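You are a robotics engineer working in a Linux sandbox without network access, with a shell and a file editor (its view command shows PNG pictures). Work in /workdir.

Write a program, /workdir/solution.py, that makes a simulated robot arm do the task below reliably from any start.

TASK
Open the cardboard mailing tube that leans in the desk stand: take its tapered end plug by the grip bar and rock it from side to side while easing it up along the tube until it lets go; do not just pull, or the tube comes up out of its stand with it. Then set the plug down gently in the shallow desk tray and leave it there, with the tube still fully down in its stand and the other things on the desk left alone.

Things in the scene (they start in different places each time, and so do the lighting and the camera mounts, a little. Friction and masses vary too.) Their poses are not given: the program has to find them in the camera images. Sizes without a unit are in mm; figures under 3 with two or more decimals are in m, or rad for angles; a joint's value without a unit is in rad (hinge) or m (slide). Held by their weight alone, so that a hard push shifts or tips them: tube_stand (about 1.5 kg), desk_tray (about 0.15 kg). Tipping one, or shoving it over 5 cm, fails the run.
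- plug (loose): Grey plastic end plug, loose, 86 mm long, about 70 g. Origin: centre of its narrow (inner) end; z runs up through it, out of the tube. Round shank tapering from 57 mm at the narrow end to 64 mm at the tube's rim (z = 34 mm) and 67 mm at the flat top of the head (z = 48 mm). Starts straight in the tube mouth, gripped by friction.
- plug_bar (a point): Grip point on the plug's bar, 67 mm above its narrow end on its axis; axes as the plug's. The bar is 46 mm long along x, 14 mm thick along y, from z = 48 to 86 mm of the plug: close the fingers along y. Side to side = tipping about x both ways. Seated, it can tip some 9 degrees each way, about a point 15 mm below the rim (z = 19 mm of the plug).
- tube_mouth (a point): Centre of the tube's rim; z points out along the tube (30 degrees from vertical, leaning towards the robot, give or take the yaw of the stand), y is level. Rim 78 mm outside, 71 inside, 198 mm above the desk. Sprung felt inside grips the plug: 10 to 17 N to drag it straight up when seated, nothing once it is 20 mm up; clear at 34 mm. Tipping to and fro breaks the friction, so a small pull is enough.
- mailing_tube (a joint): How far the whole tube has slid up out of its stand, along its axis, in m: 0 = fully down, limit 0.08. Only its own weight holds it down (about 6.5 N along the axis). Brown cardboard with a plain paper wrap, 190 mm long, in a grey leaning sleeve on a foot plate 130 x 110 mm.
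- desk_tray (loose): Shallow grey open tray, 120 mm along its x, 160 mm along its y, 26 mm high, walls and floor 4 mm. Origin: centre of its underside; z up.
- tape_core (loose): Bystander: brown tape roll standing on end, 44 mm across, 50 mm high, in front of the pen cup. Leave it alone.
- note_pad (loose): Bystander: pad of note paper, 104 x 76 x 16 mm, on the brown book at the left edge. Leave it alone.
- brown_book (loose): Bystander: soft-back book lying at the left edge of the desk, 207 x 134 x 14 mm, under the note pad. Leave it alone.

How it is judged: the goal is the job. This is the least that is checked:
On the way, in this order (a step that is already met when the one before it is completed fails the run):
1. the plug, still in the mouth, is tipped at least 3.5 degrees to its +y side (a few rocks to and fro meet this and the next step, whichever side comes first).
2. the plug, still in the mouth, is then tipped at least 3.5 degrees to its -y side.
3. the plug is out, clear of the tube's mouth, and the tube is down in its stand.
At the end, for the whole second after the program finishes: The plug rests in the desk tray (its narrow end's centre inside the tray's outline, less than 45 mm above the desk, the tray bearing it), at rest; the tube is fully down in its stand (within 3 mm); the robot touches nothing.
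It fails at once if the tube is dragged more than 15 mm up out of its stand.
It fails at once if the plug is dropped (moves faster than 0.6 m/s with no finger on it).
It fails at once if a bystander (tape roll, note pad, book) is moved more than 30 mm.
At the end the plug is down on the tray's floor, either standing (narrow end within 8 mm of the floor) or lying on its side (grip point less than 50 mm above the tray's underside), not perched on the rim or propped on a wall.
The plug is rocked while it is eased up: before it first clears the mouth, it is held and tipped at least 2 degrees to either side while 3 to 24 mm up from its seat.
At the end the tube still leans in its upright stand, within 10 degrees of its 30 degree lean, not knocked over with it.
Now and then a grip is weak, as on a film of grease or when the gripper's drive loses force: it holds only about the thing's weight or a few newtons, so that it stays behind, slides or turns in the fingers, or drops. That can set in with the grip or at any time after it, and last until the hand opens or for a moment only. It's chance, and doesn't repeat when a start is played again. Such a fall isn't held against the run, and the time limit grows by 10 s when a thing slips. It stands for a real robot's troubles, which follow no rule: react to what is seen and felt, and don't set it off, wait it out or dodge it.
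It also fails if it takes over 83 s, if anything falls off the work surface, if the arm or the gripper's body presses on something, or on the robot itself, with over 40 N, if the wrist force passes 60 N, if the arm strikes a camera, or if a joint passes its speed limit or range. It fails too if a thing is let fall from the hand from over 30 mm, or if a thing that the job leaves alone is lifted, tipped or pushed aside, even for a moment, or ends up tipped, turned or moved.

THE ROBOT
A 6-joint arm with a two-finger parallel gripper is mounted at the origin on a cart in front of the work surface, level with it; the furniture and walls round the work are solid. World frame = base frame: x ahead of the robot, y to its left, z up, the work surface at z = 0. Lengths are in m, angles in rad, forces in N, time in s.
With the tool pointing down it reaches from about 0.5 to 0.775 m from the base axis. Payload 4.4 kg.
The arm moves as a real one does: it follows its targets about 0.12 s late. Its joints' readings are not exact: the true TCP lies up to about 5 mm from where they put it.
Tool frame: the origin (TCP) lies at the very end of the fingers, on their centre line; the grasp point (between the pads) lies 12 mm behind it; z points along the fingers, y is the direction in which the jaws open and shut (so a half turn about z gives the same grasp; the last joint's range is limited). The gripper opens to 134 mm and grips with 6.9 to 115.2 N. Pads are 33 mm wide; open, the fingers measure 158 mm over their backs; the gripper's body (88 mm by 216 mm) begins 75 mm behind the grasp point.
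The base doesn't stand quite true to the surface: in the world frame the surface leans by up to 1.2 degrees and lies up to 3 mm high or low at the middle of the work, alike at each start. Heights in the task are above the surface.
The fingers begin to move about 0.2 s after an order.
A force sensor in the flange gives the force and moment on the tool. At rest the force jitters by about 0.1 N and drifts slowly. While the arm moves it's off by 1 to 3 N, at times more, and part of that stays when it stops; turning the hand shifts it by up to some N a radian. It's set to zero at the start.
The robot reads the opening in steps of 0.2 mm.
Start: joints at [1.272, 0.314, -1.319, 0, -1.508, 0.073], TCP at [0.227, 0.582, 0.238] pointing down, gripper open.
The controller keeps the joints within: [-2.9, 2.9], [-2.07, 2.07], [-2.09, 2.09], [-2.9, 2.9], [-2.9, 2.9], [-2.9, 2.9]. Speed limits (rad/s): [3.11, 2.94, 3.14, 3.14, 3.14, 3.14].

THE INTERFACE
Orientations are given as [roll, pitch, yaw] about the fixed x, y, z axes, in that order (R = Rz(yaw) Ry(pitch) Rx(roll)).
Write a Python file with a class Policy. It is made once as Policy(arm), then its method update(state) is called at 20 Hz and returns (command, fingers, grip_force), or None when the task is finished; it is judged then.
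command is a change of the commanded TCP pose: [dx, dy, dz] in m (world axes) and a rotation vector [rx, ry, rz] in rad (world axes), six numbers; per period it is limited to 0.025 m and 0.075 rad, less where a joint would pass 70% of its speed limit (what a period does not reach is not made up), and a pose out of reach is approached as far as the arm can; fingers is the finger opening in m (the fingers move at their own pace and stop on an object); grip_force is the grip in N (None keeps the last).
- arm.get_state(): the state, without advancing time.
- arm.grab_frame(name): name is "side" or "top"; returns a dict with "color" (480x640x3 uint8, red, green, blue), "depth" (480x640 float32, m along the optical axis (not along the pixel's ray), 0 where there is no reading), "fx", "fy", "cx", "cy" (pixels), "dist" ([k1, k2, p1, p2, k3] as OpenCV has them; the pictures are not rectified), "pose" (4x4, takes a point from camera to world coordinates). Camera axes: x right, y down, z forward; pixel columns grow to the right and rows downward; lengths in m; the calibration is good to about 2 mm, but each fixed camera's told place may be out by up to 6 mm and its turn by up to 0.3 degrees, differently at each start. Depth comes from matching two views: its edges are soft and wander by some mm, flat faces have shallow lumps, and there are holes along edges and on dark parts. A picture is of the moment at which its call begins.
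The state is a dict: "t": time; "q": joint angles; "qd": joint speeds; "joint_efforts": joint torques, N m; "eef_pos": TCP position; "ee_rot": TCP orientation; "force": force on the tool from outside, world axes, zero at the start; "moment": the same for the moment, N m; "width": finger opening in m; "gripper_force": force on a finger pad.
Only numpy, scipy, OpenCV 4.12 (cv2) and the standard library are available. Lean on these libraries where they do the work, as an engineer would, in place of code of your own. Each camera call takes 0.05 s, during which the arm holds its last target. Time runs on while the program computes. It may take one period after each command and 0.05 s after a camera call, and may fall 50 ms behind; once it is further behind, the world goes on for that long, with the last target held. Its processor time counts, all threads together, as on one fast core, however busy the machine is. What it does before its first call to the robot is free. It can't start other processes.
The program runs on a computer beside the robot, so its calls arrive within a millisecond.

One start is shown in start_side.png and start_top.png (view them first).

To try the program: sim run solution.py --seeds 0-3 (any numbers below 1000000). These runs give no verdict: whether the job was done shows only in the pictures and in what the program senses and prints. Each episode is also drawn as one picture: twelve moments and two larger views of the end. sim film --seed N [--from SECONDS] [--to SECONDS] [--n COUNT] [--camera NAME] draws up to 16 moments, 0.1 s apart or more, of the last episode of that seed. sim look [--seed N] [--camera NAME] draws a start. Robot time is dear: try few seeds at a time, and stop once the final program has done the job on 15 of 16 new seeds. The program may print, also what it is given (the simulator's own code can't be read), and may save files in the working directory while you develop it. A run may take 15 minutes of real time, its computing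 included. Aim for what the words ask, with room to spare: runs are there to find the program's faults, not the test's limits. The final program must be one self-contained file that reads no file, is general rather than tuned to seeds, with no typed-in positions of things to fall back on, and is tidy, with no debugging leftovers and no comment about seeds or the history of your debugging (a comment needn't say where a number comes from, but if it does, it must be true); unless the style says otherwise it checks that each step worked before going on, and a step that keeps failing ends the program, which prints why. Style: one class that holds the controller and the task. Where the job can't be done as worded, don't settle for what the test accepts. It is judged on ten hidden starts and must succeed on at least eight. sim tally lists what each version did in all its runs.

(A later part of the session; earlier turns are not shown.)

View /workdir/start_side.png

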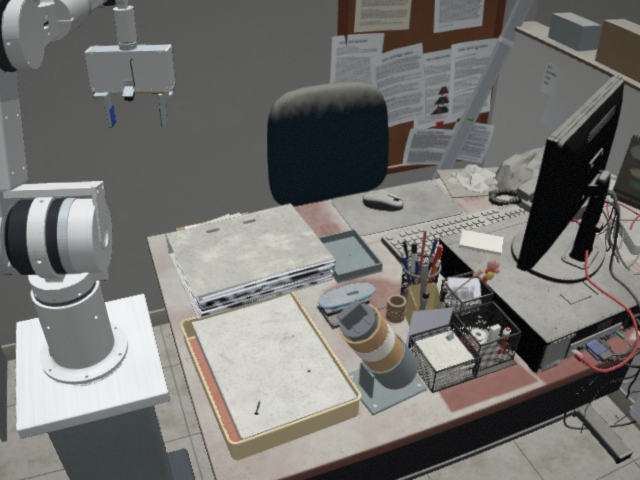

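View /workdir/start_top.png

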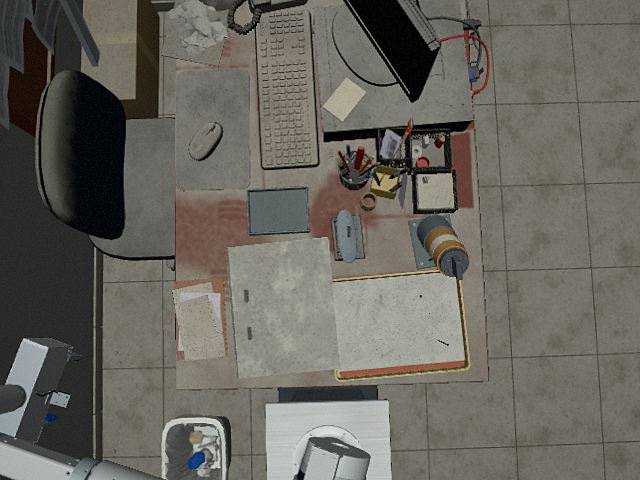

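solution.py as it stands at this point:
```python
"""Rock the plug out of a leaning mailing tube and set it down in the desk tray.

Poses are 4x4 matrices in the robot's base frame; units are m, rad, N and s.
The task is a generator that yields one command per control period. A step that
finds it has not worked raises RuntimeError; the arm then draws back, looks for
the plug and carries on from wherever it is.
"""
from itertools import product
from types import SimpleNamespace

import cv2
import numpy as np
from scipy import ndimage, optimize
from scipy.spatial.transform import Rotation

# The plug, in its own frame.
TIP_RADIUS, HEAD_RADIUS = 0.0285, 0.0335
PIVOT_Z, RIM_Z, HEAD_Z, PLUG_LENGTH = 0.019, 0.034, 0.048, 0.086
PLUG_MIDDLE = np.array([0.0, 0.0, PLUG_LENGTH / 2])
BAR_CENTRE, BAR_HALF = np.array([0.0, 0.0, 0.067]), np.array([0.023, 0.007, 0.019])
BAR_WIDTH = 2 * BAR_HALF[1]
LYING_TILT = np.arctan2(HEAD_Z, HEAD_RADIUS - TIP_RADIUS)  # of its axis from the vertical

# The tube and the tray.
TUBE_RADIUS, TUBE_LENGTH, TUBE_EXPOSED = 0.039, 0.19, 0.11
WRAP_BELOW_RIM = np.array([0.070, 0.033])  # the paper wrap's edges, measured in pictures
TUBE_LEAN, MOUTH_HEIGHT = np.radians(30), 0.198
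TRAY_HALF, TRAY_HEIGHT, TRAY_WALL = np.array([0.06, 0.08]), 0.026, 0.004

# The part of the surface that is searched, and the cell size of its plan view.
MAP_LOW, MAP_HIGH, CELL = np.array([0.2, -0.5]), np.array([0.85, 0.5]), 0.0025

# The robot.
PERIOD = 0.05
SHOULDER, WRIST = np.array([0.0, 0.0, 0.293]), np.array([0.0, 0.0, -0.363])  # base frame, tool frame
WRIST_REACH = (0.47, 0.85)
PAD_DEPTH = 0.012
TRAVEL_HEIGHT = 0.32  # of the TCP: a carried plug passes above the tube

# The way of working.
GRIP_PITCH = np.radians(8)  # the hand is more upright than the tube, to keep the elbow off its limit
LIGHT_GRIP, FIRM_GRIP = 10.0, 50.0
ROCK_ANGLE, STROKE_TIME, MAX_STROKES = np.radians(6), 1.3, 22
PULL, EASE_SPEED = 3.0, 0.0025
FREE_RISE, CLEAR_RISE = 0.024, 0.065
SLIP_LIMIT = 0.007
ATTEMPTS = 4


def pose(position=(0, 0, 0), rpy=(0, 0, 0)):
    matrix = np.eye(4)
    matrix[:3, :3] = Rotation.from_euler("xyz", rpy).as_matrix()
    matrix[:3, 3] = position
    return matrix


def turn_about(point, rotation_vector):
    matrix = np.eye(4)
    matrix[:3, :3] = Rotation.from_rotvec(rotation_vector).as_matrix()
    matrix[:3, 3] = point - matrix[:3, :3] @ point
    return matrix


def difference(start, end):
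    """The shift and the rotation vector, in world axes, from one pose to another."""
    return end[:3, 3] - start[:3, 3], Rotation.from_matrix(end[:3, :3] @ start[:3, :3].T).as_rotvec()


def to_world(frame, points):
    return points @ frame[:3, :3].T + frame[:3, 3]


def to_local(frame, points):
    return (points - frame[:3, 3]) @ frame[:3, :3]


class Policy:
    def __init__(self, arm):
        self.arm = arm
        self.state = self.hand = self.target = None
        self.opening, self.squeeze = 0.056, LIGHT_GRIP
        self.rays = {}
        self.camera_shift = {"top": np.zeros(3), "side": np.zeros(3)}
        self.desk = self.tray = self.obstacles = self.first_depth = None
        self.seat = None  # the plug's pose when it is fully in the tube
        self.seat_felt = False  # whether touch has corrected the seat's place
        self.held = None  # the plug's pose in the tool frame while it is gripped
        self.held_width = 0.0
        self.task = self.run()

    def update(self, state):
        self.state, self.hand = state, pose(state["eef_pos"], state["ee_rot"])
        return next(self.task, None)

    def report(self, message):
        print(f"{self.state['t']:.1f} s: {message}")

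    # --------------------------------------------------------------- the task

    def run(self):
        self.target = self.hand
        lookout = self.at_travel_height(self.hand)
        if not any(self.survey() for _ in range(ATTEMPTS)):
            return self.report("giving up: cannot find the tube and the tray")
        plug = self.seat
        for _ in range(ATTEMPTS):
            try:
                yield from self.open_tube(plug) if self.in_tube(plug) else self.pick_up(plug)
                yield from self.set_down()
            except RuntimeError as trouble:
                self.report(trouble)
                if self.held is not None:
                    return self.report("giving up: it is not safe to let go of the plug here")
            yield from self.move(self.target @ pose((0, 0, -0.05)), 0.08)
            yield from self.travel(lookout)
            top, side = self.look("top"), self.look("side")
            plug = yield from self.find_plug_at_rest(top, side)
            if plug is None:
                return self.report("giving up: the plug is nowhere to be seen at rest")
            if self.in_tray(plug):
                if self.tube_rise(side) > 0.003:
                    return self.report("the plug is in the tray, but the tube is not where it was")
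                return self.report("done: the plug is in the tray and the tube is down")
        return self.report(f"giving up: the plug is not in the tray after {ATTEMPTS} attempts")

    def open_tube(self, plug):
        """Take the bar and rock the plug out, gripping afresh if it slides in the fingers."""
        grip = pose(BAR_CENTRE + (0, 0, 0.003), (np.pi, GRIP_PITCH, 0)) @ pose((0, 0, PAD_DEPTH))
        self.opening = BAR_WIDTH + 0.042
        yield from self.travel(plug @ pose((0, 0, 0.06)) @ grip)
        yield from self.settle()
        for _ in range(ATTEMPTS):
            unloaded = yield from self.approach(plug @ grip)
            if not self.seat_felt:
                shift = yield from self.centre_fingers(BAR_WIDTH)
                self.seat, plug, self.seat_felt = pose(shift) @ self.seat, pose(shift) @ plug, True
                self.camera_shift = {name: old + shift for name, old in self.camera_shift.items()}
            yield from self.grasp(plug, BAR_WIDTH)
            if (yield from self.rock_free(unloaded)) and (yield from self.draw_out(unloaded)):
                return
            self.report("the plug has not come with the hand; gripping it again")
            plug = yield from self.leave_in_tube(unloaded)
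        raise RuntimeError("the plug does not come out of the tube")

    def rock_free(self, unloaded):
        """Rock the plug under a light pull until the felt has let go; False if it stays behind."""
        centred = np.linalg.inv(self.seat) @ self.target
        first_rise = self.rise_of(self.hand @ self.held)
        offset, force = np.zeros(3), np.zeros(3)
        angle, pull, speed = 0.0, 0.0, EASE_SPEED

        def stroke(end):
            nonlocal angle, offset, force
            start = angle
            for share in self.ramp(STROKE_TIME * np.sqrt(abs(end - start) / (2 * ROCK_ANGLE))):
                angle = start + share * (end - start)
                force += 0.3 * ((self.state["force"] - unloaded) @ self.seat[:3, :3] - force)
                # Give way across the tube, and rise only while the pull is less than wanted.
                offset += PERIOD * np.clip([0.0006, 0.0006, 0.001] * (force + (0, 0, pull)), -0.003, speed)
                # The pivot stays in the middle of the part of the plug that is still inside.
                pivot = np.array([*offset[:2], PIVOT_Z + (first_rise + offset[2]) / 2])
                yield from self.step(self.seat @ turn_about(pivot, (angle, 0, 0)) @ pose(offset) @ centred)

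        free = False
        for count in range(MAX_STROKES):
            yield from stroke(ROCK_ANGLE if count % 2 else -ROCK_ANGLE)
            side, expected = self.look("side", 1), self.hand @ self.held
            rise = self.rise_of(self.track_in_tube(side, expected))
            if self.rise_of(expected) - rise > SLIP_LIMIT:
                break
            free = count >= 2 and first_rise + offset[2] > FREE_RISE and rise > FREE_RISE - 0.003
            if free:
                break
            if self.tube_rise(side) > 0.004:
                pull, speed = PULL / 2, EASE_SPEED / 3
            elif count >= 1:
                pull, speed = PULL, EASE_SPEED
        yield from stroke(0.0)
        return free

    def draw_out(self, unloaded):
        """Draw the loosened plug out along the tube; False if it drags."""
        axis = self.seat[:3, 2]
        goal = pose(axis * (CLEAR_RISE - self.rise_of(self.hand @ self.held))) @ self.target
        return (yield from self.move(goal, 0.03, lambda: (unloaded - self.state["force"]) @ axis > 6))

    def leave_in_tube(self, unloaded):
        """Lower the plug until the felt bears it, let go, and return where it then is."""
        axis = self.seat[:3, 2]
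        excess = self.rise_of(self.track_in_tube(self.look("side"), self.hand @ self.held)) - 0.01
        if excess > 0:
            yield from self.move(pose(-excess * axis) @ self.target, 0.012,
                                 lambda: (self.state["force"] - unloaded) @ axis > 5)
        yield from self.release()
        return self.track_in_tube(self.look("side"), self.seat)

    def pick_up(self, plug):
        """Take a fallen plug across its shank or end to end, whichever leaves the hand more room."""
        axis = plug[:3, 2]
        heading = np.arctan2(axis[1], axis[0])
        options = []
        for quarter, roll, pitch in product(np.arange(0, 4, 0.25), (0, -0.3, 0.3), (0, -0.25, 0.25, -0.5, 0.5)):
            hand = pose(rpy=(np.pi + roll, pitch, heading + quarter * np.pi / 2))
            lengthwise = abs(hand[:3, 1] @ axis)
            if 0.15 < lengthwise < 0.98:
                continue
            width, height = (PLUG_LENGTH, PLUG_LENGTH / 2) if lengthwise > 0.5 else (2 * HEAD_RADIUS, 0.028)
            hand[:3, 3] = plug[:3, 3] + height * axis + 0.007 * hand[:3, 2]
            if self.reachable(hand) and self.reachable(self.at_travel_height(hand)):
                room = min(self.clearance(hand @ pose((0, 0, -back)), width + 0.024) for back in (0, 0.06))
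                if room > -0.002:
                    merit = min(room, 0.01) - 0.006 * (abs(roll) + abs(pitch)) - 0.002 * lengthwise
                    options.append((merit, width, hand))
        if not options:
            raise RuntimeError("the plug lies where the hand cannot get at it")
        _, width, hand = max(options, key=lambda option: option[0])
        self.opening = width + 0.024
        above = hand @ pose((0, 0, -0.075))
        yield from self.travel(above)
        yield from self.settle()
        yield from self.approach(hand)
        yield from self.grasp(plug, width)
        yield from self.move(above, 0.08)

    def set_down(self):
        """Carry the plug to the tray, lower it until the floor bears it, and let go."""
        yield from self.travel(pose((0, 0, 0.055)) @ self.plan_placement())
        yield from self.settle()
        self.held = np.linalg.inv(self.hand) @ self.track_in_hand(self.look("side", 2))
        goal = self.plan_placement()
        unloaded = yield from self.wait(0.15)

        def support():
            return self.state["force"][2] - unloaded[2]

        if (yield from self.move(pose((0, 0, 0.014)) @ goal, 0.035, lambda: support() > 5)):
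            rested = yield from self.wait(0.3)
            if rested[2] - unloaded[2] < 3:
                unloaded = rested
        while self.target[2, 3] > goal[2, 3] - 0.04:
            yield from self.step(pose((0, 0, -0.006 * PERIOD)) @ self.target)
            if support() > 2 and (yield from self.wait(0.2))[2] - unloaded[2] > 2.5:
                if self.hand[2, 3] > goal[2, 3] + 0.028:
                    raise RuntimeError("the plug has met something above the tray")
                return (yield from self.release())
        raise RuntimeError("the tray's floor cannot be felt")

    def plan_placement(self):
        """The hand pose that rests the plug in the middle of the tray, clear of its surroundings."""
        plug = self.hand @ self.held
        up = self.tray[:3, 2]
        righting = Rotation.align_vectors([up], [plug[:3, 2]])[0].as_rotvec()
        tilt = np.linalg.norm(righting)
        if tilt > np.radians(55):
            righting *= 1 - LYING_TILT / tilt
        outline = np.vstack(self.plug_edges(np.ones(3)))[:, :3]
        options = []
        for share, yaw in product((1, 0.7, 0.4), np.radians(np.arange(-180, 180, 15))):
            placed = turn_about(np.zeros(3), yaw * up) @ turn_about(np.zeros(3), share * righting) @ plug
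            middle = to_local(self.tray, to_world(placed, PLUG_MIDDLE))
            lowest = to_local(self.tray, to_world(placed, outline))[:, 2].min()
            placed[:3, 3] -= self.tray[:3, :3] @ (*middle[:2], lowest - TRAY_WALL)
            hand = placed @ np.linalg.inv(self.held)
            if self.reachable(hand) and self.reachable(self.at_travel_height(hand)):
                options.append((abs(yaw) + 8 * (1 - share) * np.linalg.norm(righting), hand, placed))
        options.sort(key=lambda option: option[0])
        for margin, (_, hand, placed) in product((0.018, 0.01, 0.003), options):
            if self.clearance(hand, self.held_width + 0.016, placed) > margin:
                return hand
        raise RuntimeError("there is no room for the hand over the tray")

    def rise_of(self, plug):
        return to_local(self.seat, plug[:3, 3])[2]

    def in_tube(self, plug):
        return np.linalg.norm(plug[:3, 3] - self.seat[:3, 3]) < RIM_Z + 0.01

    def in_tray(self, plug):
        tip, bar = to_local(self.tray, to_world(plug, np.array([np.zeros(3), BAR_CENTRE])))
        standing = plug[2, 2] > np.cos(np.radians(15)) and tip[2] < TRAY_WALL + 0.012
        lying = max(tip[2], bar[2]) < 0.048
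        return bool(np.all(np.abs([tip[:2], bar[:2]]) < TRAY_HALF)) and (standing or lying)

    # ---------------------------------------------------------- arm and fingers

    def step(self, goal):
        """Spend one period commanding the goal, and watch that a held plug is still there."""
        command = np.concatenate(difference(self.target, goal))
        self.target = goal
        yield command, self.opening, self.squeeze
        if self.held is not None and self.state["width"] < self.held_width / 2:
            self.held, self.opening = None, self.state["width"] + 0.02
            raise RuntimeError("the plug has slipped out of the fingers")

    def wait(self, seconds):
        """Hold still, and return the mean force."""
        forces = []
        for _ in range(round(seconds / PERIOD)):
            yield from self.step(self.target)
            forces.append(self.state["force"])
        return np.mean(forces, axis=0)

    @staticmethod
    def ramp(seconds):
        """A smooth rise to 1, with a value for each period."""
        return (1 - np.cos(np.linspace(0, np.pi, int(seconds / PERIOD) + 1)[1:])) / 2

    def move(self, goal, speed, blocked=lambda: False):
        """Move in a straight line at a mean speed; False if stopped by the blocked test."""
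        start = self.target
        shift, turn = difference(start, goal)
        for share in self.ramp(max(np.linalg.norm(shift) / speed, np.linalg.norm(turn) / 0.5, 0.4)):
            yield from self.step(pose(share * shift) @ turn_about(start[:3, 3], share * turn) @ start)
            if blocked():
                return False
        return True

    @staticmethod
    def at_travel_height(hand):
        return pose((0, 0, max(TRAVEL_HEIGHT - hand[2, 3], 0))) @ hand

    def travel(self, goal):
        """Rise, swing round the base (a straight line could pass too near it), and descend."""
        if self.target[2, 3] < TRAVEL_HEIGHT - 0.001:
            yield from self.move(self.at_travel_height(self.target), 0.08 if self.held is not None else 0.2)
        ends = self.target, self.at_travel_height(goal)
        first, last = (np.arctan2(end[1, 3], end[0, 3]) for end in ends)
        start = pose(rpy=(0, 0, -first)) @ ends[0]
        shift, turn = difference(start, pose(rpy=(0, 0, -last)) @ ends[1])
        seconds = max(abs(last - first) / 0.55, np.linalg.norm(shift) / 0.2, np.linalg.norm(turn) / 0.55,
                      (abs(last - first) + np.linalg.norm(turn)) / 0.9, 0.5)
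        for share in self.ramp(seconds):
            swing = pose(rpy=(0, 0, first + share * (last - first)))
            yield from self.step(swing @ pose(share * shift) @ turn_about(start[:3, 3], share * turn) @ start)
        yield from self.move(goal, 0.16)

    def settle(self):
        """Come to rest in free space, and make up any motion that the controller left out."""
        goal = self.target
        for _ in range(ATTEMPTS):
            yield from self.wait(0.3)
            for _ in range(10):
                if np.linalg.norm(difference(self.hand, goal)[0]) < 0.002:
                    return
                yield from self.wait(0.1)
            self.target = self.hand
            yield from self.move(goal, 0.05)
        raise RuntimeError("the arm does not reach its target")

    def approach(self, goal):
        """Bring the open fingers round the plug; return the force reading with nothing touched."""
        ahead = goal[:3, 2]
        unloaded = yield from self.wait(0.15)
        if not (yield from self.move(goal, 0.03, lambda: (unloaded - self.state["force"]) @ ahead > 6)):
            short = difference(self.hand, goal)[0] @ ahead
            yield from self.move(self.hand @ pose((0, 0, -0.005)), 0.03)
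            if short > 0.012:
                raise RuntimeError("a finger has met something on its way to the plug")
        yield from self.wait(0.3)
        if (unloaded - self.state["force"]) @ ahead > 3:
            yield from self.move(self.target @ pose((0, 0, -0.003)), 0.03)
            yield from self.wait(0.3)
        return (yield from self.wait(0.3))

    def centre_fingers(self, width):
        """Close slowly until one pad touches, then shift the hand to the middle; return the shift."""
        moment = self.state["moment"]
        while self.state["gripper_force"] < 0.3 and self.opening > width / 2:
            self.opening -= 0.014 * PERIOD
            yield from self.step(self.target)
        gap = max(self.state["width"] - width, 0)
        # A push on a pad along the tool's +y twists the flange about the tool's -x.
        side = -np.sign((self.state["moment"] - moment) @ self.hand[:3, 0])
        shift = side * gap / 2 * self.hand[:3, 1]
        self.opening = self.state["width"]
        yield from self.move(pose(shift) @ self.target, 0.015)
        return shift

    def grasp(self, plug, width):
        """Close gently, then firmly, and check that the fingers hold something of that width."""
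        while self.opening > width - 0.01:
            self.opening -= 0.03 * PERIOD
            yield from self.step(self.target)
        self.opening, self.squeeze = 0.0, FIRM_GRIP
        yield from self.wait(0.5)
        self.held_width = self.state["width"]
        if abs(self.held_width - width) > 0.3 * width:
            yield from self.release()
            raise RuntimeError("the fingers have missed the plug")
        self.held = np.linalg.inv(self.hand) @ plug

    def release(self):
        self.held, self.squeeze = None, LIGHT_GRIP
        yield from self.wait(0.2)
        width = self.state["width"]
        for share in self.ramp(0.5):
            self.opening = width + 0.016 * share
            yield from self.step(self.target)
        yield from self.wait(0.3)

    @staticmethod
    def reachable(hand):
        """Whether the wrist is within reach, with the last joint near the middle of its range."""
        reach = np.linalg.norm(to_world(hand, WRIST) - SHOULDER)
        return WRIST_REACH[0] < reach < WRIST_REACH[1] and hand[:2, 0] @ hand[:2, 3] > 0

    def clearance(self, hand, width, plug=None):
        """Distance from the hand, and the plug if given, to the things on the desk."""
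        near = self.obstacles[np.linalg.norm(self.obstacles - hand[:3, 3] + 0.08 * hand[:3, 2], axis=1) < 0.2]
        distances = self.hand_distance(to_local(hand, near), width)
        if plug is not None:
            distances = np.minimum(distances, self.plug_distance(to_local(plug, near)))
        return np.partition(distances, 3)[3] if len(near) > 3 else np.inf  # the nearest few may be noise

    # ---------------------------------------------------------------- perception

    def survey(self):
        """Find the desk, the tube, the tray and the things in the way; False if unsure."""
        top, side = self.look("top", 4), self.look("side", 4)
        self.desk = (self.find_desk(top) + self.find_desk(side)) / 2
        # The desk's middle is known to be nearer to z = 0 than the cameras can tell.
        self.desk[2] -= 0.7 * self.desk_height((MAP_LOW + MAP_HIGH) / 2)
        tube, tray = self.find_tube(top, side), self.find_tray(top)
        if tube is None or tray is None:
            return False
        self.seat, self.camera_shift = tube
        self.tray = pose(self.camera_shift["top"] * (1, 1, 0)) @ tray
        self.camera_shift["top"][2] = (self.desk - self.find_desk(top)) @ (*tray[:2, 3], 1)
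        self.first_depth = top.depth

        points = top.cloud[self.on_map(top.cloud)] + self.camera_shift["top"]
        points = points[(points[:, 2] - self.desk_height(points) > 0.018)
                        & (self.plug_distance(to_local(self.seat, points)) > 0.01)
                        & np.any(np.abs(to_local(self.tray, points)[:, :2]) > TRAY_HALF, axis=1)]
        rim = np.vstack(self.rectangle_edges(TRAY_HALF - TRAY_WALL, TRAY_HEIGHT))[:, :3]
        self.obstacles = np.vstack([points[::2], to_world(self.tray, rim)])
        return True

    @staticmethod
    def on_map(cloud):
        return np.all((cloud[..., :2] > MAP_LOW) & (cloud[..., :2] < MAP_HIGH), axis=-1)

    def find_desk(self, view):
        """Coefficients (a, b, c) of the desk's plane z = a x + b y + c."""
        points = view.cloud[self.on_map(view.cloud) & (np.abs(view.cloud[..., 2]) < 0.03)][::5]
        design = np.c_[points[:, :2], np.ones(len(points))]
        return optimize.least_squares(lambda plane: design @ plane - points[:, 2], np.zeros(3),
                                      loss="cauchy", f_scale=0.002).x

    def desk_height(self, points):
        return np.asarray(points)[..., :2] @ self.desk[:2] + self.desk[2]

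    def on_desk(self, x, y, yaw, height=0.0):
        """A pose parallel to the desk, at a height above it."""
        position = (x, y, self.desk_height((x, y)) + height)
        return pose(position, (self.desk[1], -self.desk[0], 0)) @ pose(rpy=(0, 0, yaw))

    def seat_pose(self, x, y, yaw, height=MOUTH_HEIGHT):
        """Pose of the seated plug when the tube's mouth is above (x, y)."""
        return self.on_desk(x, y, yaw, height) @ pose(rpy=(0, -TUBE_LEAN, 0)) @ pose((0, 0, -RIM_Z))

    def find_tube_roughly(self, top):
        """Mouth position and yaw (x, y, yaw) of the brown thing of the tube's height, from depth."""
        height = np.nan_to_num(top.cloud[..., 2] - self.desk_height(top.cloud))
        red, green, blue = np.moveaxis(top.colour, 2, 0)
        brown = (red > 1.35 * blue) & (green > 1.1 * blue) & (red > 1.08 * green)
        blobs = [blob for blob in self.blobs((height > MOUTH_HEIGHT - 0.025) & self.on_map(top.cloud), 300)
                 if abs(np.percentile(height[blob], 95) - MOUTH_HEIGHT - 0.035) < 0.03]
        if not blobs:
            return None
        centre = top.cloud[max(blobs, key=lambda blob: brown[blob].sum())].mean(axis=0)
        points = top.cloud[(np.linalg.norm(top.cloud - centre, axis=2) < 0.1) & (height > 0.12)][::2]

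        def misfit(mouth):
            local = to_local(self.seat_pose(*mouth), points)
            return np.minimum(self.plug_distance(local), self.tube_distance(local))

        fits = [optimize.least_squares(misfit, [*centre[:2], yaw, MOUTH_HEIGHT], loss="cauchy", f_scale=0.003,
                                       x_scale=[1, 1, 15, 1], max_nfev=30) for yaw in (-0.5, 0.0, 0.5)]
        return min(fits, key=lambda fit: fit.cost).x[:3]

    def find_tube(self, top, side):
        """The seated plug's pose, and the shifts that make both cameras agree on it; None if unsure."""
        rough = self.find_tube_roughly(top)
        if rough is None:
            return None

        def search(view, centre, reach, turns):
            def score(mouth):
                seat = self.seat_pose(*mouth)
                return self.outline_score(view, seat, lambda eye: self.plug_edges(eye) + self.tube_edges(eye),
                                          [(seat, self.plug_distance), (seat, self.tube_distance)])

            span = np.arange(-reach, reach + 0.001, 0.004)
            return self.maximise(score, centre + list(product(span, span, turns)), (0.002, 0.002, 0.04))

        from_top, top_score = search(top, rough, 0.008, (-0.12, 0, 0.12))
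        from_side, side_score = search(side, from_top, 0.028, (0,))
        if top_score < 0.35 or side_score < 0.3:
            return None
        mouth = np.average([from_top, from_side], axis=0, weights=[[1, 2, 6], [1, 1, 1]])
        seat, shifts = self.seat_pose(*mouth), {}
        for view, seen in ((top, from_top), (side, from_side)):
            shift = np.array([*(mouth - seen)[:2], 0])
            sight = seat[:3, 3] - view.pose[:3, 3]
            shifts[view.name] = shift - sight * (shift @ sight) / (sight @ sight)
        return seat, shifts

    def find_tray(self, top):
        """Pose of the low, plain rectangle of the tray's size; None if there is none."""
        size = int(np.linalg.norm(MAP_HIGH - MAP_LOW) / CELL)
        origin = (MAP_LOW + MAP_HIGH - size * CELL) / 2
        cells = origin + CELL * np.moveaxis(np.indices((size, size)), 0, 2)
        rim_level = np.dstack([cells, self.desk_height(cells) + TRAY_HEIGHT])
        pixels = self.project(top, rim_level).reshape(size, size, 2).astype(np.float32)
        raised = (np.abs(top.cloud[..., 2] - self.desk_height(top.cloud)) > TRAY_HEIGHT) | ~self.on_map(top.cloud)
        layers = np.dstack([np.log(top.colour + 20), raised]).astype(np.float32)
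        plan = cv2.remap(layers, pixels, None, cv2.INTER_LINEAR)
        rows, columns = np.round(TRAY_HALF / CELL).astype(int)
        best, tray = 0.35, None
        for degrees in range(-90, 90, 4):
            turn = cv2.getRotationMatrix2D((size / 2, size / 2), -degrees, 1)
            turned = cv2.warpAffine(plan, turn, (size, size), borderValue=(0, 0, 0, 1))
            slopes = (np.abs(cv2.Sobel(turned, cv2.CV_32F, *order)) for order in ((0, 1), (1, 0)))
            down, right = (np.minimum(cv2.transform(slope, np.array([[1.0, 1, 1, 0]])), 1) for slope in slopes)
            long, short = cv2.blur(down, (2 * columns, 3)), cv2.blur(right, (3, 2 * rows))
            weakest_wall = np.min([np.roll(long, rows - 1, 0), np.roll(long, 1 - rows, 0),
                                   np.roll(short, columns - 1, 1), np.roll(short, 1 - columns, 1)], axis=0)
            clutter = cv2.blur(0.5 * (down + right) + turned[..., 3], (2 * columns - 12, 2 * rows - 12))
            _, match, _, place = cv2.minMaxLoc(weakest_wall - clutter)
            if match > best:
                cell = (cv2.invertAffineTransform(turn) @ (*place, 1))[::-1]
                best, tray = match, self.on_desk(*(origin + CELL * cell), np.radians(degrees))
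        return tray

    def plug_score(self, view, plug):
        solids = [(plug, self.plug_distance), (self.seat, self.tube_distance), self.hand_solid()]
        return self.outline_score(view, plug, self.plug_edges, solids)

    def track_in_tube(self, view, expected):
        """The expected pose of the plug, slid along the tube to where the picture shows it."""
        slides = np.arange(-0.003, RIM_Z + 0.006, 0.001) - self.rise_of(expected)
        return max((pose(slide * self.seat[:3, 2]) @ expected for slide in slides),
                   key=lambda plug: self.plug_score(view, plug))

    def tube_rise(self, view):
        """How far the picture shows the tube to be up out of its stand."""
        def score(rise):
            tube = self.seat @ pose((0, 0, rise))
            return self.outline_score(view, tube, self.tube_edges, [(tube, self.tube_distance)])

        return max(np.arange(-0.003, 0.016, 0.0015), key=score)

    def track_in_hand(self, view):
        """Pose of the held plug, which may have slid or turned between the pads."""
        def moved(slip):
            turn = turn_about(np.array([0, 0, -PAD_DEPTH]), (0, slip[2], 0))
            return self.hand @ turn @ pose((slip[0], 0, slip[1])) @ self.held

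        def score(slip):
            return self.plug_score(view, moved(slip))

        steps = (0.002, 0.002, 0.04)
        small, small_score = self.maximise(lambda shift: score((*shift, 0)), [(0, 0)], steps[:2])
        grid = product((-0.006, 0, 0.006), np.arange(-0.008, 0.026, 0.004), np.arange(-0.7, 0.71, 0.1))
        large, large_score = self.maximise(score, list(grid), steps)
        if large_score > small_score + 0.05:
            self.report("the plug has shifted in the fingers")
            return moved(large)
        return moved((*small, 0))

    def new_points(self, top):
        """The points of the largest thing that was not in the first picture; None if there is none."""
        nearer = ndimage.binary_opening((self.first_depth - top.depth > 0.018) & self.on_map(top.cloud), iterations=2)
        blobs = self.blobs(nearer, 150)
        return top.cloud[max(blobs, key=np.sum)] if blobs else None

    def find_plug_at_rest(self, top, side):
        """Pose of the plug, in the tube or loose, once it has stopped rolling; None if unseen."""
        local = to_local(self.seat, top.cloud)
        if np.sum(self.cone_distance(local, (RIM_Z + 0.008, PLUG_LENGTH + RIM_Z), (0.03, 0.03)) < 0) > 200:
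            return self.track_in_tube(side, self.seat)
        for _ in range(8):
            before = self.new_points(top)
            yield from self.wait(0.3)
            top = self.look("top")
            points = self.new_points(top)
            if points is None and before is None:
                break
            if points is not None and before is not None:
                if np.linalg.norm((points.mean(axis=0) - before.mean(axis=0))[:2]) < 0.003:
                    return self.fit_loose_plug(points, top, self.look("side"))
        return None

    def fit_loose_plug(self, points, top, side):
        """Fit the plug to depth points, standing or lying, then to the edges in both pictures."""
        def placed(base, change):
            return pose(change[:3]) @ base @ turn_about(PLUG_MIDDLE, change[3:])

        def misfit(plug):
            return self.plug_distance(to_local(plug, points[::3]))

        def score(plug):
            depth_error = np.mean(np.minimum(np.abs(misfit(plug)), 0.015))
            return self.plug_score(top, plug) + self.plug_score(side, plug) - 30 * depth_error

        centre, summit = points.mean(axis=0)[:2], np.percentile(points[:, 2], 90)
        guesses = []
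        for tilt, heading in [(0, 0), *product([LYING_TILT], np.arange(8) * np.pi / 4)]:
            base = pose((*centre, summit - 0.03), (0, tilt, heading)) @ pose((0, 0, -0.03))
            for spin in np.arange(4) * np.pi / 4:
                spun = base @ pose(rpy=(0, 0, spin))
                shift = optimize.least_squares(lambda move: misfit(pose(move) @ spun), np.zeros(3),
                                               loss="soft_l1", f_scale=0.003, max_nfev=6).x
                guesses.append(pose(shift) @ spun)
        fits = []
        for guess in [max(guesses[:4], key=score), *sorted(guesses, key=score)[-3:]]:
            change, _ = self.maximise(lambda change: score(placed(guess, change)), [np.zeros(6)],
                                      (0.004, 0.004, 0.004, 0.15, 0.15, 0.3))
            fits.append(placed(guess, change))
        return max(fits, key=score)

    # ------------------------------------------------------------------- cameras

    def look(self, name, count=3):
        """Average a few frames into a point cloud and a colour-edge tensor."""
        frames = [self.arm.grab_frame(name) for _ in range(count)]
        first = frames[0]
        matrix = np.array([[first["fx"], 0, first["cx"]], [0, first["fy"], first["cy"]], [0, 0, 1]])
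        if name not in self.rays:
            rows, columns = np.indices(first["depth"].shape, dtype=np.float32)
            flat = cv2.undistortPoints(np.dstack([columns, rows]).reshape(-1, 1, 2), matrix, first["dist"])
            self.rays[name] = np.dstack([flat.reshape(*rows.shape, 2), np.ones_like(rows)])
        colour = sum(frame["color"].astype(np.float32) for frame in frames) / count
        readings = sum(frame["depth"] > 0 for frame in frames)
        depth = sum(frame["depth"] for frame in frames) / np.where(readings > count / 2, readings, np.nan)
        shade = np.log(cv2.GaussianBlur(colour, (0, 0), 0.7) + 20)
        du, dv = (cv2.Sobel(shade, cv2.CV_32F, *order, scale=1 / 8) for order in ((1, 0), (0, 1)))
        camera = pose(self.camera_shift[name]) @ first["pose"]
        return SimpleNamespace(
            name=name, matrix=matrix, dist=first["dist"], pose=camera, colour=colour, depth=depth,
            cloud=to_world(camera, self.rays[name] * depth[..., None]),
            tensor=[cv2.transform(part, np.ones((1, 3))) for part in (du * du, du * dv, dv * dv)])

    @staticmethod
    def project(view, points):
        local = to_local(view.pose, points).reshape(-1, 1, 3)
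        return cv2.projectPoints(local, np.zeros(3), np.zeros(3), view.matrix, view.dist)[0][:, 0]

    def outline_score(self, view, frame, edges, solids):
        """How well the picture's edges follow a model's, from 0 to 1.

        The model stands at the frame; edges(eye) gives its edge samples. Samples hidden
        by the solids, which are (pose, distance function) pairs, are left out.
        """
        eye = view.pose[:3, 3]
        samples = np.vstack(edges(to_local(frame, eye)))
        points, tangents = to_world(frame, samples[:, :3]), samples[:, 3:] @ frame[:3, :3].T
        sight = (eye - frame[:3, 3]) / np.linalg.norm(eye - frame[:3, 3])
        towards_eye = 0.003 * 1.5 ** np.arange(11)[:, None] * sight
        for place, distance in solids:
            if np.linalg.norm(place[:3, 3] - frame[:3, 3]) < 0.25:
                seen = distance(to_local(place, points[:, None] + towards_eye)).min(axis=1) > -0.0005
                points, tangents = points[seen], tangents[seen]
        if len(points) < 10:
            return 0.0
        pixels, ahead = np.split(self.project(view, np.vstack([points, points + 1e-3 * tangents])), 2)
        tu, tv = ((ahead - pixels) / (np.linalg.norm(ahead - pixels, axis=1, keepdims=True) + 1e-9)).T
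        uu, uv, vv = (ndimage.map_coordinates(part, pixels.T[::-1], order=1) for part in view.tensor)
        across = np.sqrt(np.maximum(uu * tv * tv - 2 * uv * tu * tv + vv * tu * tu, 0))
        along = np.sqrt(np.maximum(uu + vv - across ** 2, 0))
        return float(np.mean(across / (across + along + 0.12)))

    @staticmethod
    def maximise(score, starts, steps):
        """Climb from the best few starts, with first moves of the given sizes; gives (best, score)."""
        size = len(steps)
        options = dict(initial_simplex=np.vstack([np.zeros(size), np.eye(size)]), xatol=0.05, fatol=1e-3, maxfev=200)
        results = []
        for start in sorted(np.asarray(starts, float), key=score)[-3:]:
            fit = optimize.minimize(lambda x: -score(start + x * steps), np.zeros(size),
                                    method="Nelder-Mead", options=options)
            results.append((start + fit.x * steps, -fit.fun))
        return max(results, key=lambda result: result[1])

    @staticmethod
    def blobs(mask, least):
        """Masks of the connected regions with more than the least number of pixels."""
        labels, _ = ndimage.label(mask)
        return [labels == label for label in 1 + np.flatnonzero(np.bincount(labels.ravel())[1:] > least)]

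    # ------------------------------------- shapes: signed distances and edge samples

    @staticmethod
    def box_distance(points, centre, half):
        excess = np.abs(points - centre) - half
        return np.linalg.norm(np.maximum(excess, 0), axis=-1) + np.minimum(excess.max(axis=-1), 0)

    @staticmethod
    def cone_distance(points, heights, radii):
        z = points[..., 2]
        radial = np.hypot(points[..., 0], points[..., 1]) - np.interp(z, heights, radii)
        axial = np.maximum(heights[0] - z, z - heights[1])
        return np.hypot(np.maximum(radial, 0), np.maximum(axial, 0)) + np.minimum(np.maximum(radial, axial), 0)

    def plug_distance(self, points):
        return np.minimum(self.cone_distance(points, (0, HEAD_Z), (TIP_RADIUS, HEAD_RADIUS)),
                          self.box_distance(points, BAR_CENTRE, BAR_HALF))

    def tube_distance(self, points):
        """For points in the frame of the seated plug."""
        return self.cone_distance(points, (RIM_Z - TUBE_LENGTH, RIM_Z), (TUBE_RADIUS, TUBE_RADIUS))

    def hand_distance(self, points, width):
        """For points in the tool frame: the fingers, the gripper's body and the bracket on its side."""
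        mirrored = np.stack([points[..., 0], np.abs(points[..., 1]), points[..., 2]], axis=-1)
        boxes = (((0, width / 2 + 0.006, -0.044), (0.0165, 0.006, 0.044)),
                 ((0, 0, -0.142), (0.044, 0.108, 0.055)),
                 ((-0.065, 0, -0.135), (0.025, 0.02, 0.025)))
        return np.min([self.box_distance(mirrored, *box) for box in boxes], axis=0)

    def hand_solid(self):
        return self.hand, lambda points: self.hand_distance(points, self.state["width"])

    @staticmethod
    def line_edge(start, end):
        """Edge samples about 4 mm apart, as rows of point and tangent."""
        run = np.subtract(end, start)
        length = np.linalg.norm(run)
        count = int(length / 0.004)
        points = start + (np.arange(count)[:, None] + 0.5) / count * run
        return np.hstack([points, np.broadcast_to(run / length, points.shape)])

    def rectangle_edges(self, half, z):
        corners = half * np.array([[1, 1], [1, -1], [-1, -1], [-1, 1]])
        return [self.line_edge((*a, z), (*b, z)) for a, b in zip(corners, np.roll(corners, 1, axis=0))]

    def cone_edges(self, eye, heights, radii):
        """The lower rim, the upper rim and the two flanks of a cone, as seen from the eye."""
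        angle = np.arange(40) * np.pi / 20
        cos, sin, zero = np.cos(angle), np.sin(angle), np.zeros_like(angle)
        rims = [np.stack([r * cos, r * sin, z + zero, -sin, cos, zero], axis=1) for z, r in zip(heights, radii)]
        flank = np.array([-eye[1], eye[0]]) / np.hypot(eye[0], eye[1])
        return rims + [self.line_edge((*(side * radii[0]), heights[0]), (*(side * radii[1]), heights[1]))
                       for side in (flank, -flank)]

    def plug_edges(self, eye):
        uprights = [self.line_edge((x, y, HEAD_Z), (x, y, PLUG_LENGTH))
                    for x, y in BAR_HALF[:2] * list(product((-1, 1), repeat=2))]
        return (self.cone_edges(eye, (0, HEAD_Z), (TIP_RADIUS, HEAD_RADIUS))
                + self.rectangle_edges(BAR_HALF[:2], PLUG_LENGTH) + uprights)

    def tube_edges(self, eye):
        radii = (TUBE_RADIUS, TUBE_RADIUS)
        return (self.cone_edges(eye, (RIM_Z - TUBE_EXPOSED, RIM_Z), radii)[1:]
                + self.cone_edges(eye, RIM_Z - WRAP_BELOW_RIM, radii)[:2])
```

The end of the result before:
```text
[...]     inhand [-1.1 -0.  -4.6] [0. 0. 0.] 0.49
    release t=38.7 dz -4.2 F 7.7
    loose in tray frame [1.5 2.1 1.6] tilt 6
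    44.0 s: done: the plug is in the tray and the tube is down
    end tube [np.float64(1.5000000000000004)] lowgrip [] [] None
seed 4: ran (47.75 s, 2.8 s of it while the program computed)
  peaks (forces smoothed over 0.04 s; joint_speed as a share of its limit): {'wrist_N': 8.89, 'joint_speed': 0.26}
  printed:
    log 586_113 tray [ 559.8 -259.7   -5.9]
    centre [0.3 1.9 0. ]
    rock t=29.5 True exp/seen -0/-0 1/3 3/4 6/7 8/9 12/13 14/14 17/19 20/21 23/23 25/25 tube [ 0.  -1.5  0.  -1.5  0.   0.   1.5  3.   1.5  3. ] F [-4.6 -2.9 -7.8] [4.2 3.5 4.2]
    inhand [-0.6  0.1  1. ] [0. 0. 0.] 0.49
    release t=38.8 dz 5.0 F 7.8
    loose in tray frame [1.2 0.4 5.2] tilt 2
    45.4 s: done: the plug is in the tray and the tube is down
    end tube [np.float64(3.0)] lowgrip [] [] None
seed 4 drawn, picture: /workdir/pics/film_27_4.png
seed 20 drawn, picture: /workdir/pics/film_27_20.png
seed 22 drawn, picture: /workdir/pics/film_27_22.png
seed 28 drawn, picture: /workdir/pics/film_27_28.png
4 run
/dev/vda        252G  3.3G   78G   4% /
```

```bash
cd /workdir; mkdir -p trk; cp logs/* trk/; cat > off.py <<'E'
import pickle,glob,itertools,time,sys
from solution import *
np.set_printoptions(precision=1,suppress=True,linewidth=200)
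class Arm:
    def __init__(s,fr): s.it={n:itertools.cycle([dict(f,depth=f['depth'].astype('f4')) for f in fr[n][::-1]]) for n in fr}
    def grab_frame(s,n): return next(s.it[n])
def load(f):
    k,fr,at,kw=pickle.load(open(f,'rb'));p=Policy(Arm(fr));p.__dict__.update(at);return p,kw
def draw(p,v,pts,c,w=40,k=4):
    u=p.project(v,c[None])[0].astype(int)-w
    im=cv2.resize(v.colour[u[1]:u[1]+2*w,u[0]:u[0]+2*w,::-1],None,fx=k,fy=k,interpolation=cv2.INTER_CUBIC).clip(0,255).astype('u1')
    for a in (p.project(v,pts)-u+.5)*k-.5: cv2.circle(im,tuple(int(round(b)) for b in a),1,(0,255,0),-1)
    return im
def dplug(p,v,P,n=99,**k): return draw(p,v,to_world(P,np.vstack(p.plug_edges(to_local(P,v.pose[:3,3]))[:n])[::2,:3]),to_world(P,PLUG_MIDDLE),**k)
E
cat > t4.py <<'E'
from off import *
rows=[]
for n in('507_-306','500_-262'):
  for cam in('side','top'):
    row=[]
    for i in(1,2,5,6,9,10):
        p,kw=load('trk/%s_%02d_tube.pkl'%(n,i));row.append(dplug(p,p.look(cam,1),kw['e'],4))
    rows.append(np.hstack(row))
row=[]
for n in('507_-306','500_-262','586_113'):
  for cam in('side','top'):
    p,_=load(glob.glob('trk/%s*survey*'%n)[0]);a=p.look(cam);p,_=load(glob.glob('trk/%s*loose*'%n)[0]);b=p.look(cam)
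    a.colour=128+2*(b.colour-a.colour);row.append(draw(p,a,p.seat[None,:3,3],to_world(p.seat,np.array([0,0,-.05])),80,2))
rows.append(np.hstack(row))
cv2.imwrite('pics/z.png',np.vstack(rows))
E
python3 t4.py
```

View /workdir/pics/z.png

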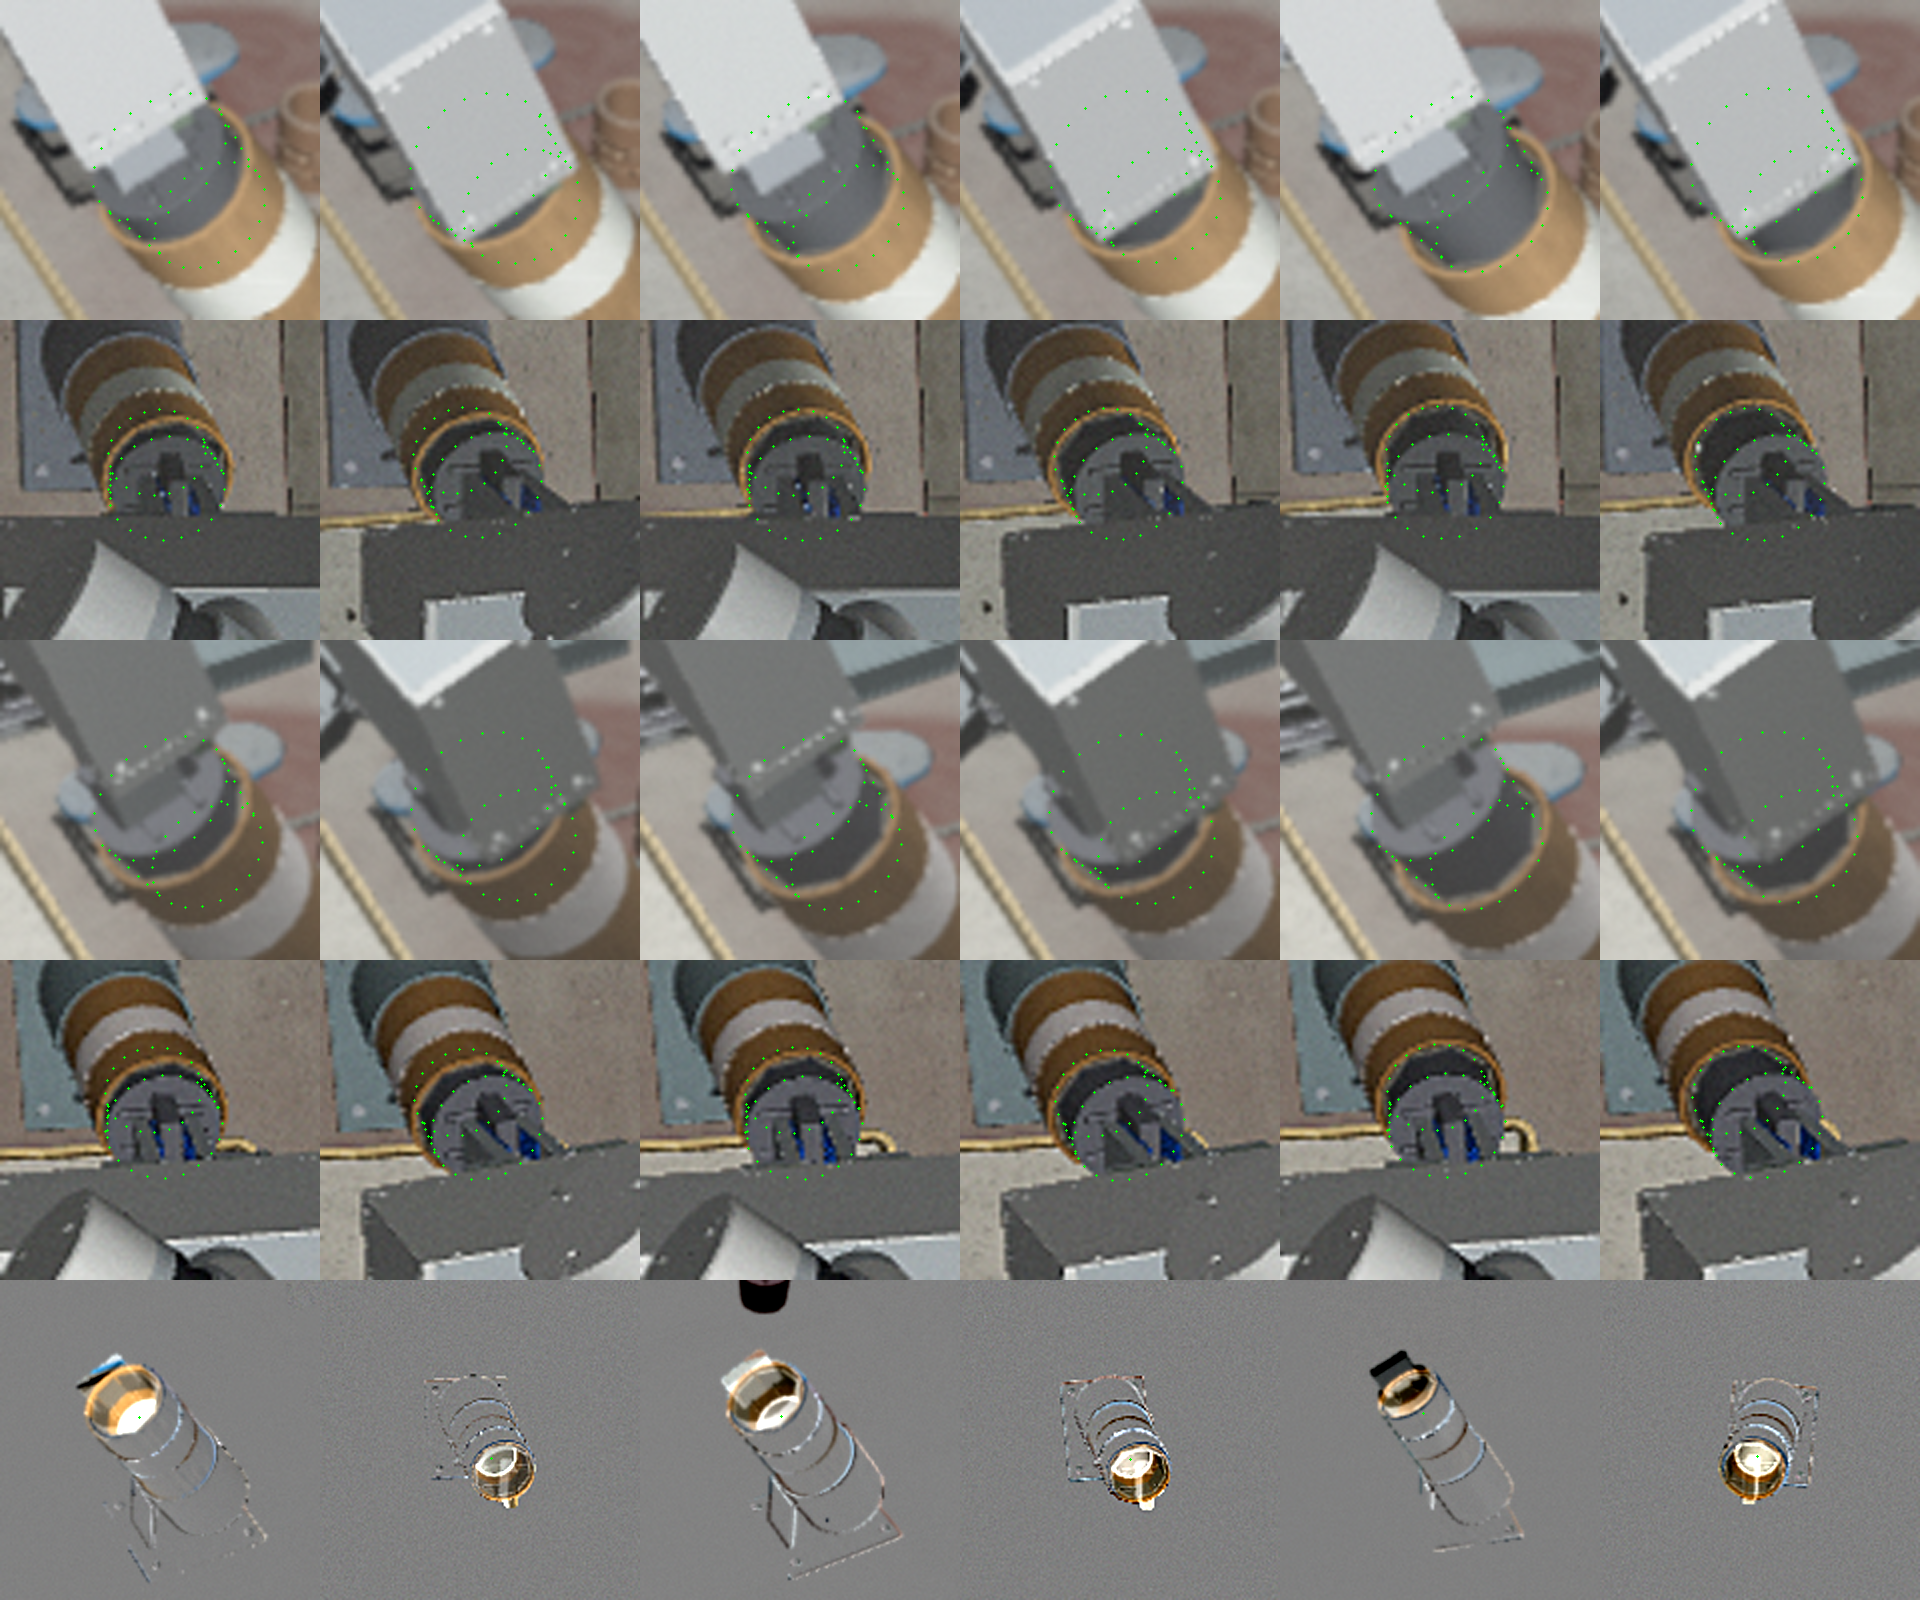

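```bash
cd /workdir; python3 - <<'E'
s=open('solution.py').read()
a=s.index("    def plug_score(");b=s.index("    def track_in_hand(")
s=s[:a]+'''    def plug_score(self, view, plug, edges=None):
        solids = [(plug, self.plug_distance), (self.seat, self.tube_distance), self.hand_solid()]
        return self.outline_score(view, plug, edges or self.plug_edges, solids)

    def track_in_tube(self, views, expected):
        """The expected pose of the plug, slid down the tube to where the pictures show its head."""
        def slid(shift):
            return pose(self.seat[:3, :3] @ shift) @ expected

        def score(shift):
            return sum(self.plug_score(view, slid(shift), self.head_edges) for view in views)

        slides = np.arange(0.003, -max(self.rise_of(expected), 0) - 0.003, -0.002)
        return slid(self.maximise(score, list(product([0], [0], slides)), (0.001, 0.001, 0.001), 1)[0])

    def tube_rise(self, views):
        """How far the pictures show the tube to be up out of its stand, which may have crept a little."""
        def score(shift):
            tube = pose((*shift[:2], 0)) @ self.seat @ pose((0, 0, shift[2]))
            solids = [(tube, self.tube_distance), (tube, self.plug_distance)]
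            return sum(self.outline_score(view, tube, self.tube_edges, solids) for view in views)

        starts = list(product([0], [0], np.arange(0, 0.016, 0.003)))
        return self.maximise(score, starts, (0.001, 0.001, 0.001), 1)[0][2]

'''+s[b:]
s=s.replace("def maximise(score, starts, steps):","def maximise(score, starts, steps, climbs=3):").replace("key=score)[-3:]:\n            fit =","key=score)[-climbs:]:\n            fit =")
s=s.replace('''    def tube_edges(''','''    def head_edges(self, eye):
        """The plug's edges less the rim of its narrow end, which is easily confused with the tube's."""
        return self.plug_edges(eye)[1:]

    def tube_edges(''')
s=s.replace('''        for count in range(MAX_STROKES):
            yield from stroke(ROCK_ANGLE if count % 2 else -ROCK_ANGLE)
            side, expected = self.look("side", 1), self.hand @ self.held
            rise = self.rise_of(self.track_in_tube(side, expected))
            if self.rise_of(expected) - rise > SLIP_LIMIT:
                break
            free = count >= 2 and first_rise + offset[2] > FREE_RISE and rise > FREE_RISE - 0.003
            if free:
                break
            if self.tube_rise(side) > 0.004:
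                pull, speed = PULL / 2, EASE_SPEED / 3
            elif count >= 1:
                pull, speed = PULL, EASE_SPEED
''','''        for _ in range(MAX_ROCKS):
            yield from stroke(ROCK_ANGLE)
            yield from stroke(-ROCK_ANGLE)  # on this side the hand leaves the side camera's view clear
            views, expected = self.look_both(1), self.hand @ self.held
            if self.rise_of(expected) - self.rise_of(self.track_in_tube(views, expected)) > SLIP_LIMIT:
                break
            free = first_rise + offset[2] > FREE_RISE - 0.002
            if free:
                break
            lifting_tube = self.tube_rise(views) > 0.004
            pull, speed = (PULL / 2, EASE_SPEED / 3) if lifting_tube else (PULL, EASE_SPEED)
''')
s=s.replace('''                # The pivot stays''','''                offset[2] = min(offset[2], FREE_RISE - first_rise)
                # The pivot stays''')
s=s.replace("MAX_STROKES = np.radians(6), 1.3, 22","MAX_ROCKS = np.radians(6), 1.2, 11").replace("0.024, 0.065","0.025, 0.065").replace("SLIP_LIMIT = 0.007","SLIP_LIMIT = 0.006")
s=s.replace('self.track_in_tube(self.look("side"), self.hand @ self.held)','self.track_in_tube(self.look_both(2), self.hand @ self.held)')
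s=s.replace('''    @staticmethod
    def project(''','''    def look_both(self, count=3):
        return self.look("top", count), self.look("side", count)

    @staticmethod
    def project(''')
s=s.replace('self.look("top"), self.look("side")\n','self.look_both()\n').replace('self.look("top", 4), self.look("side", 4)','self.look_both(4)').replace("self.tube_rise(side) > 0.003","self.tube_rise((top, side)) > 0.003")
open('solution.py','w').write(s)
E
cat > t5.py <<'E'
from off import *
for n in sorted(glob.glob('trk/*survey*')):
    n=n[:-14];out=[];tu=[];o2=[]
    for f in sorted(glob.glob(n+'_*tube.pkl')):
        p,kw=load(f);v=p.look_both(1);e=kw['e'];t=time.process_time()
        r=p.track_in_tube(v,e);tu.append(p.tube_rise(v)*1e3);t=time.process_time()-t
        r2=p.track_in_tube(v,pose(p.seat[:3,2]*.013)@e)
        out.append('%.0f/%.0f/%.0f'%(p.rise_of(e)*1e3,p.rise_of(r)*1e3,p.rise_of(r2)*1e3))
    ends=[]
    for k in('survey','loose'):
        p,_=load(glob.glob(n+'_*%s.pkl'%k)[0]);ends.append(p.tube_rise(p.look_both())*1e3)
    print(n,'%.2f'%t,'\n clear',out[::2],'\n hidden',out[1::2],'\n',np.array(tu),np.array(ends))
E
python3 t5.py
```

```text
trk/500_-262 0.16 
 clear ['1/3/3', '4/7/7', '9/12/12', '15/18/18', '20/23/24', '26/27/29'] 
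 hidden ['2/3/3', '6/8/8', '12/13/13', '17/19/19', '23/24/24'] 
 [1.9 1.2 1.  1.2 1.  1.3 0.8 1.3 0.9 0.7 0.9] [1.2 0.8]
trk/505_-290 0.23 
 clear ['1/1/1', '5/5/5', '11/12/13', '16/17/17', '22/24/24'] 
 hidden ['2/5/1', '7/6/6', '13/11/11', '19/-9/-10', '24/23/23'] 
 [-1.2 -1.7 -1.9 -1.2 -2.1 -1.3 -1.8 -1.4 -1.1 -1.4] [-1.6 -1.1]
trk/507_-306 0.24 
 clear ['1/2/2', '4/2/6', '10/10/10', '15/14/16', '20/21/20', '26/25/25'] 
 hidden ['1/2/1', '6/6/7', '12/13/12', '17/18/18', '22/23/23'] 
 [-0.3 -0.2 -0.2 -0.1 -0.  -0.1 -0.4 -0.  -0.6  0.2 -0.2] [ 0.2 -0.2]
trk/586_113 0.17 
 clear ['-0/2/2', '3/6/5', '8/10/10', '14/16/16', '20/22/22', '25/26/27'] 
 hidden ['1/3/3', '6/8/8', '12/13/13', '17/19/19', '23/24/24'] 
 [-1.1 -1.2 -1.1 -1.6 -0.9 -0.7 -0.7 -0.5 -1.  -0.7 -0.7] [-1.4 -0.8]
```

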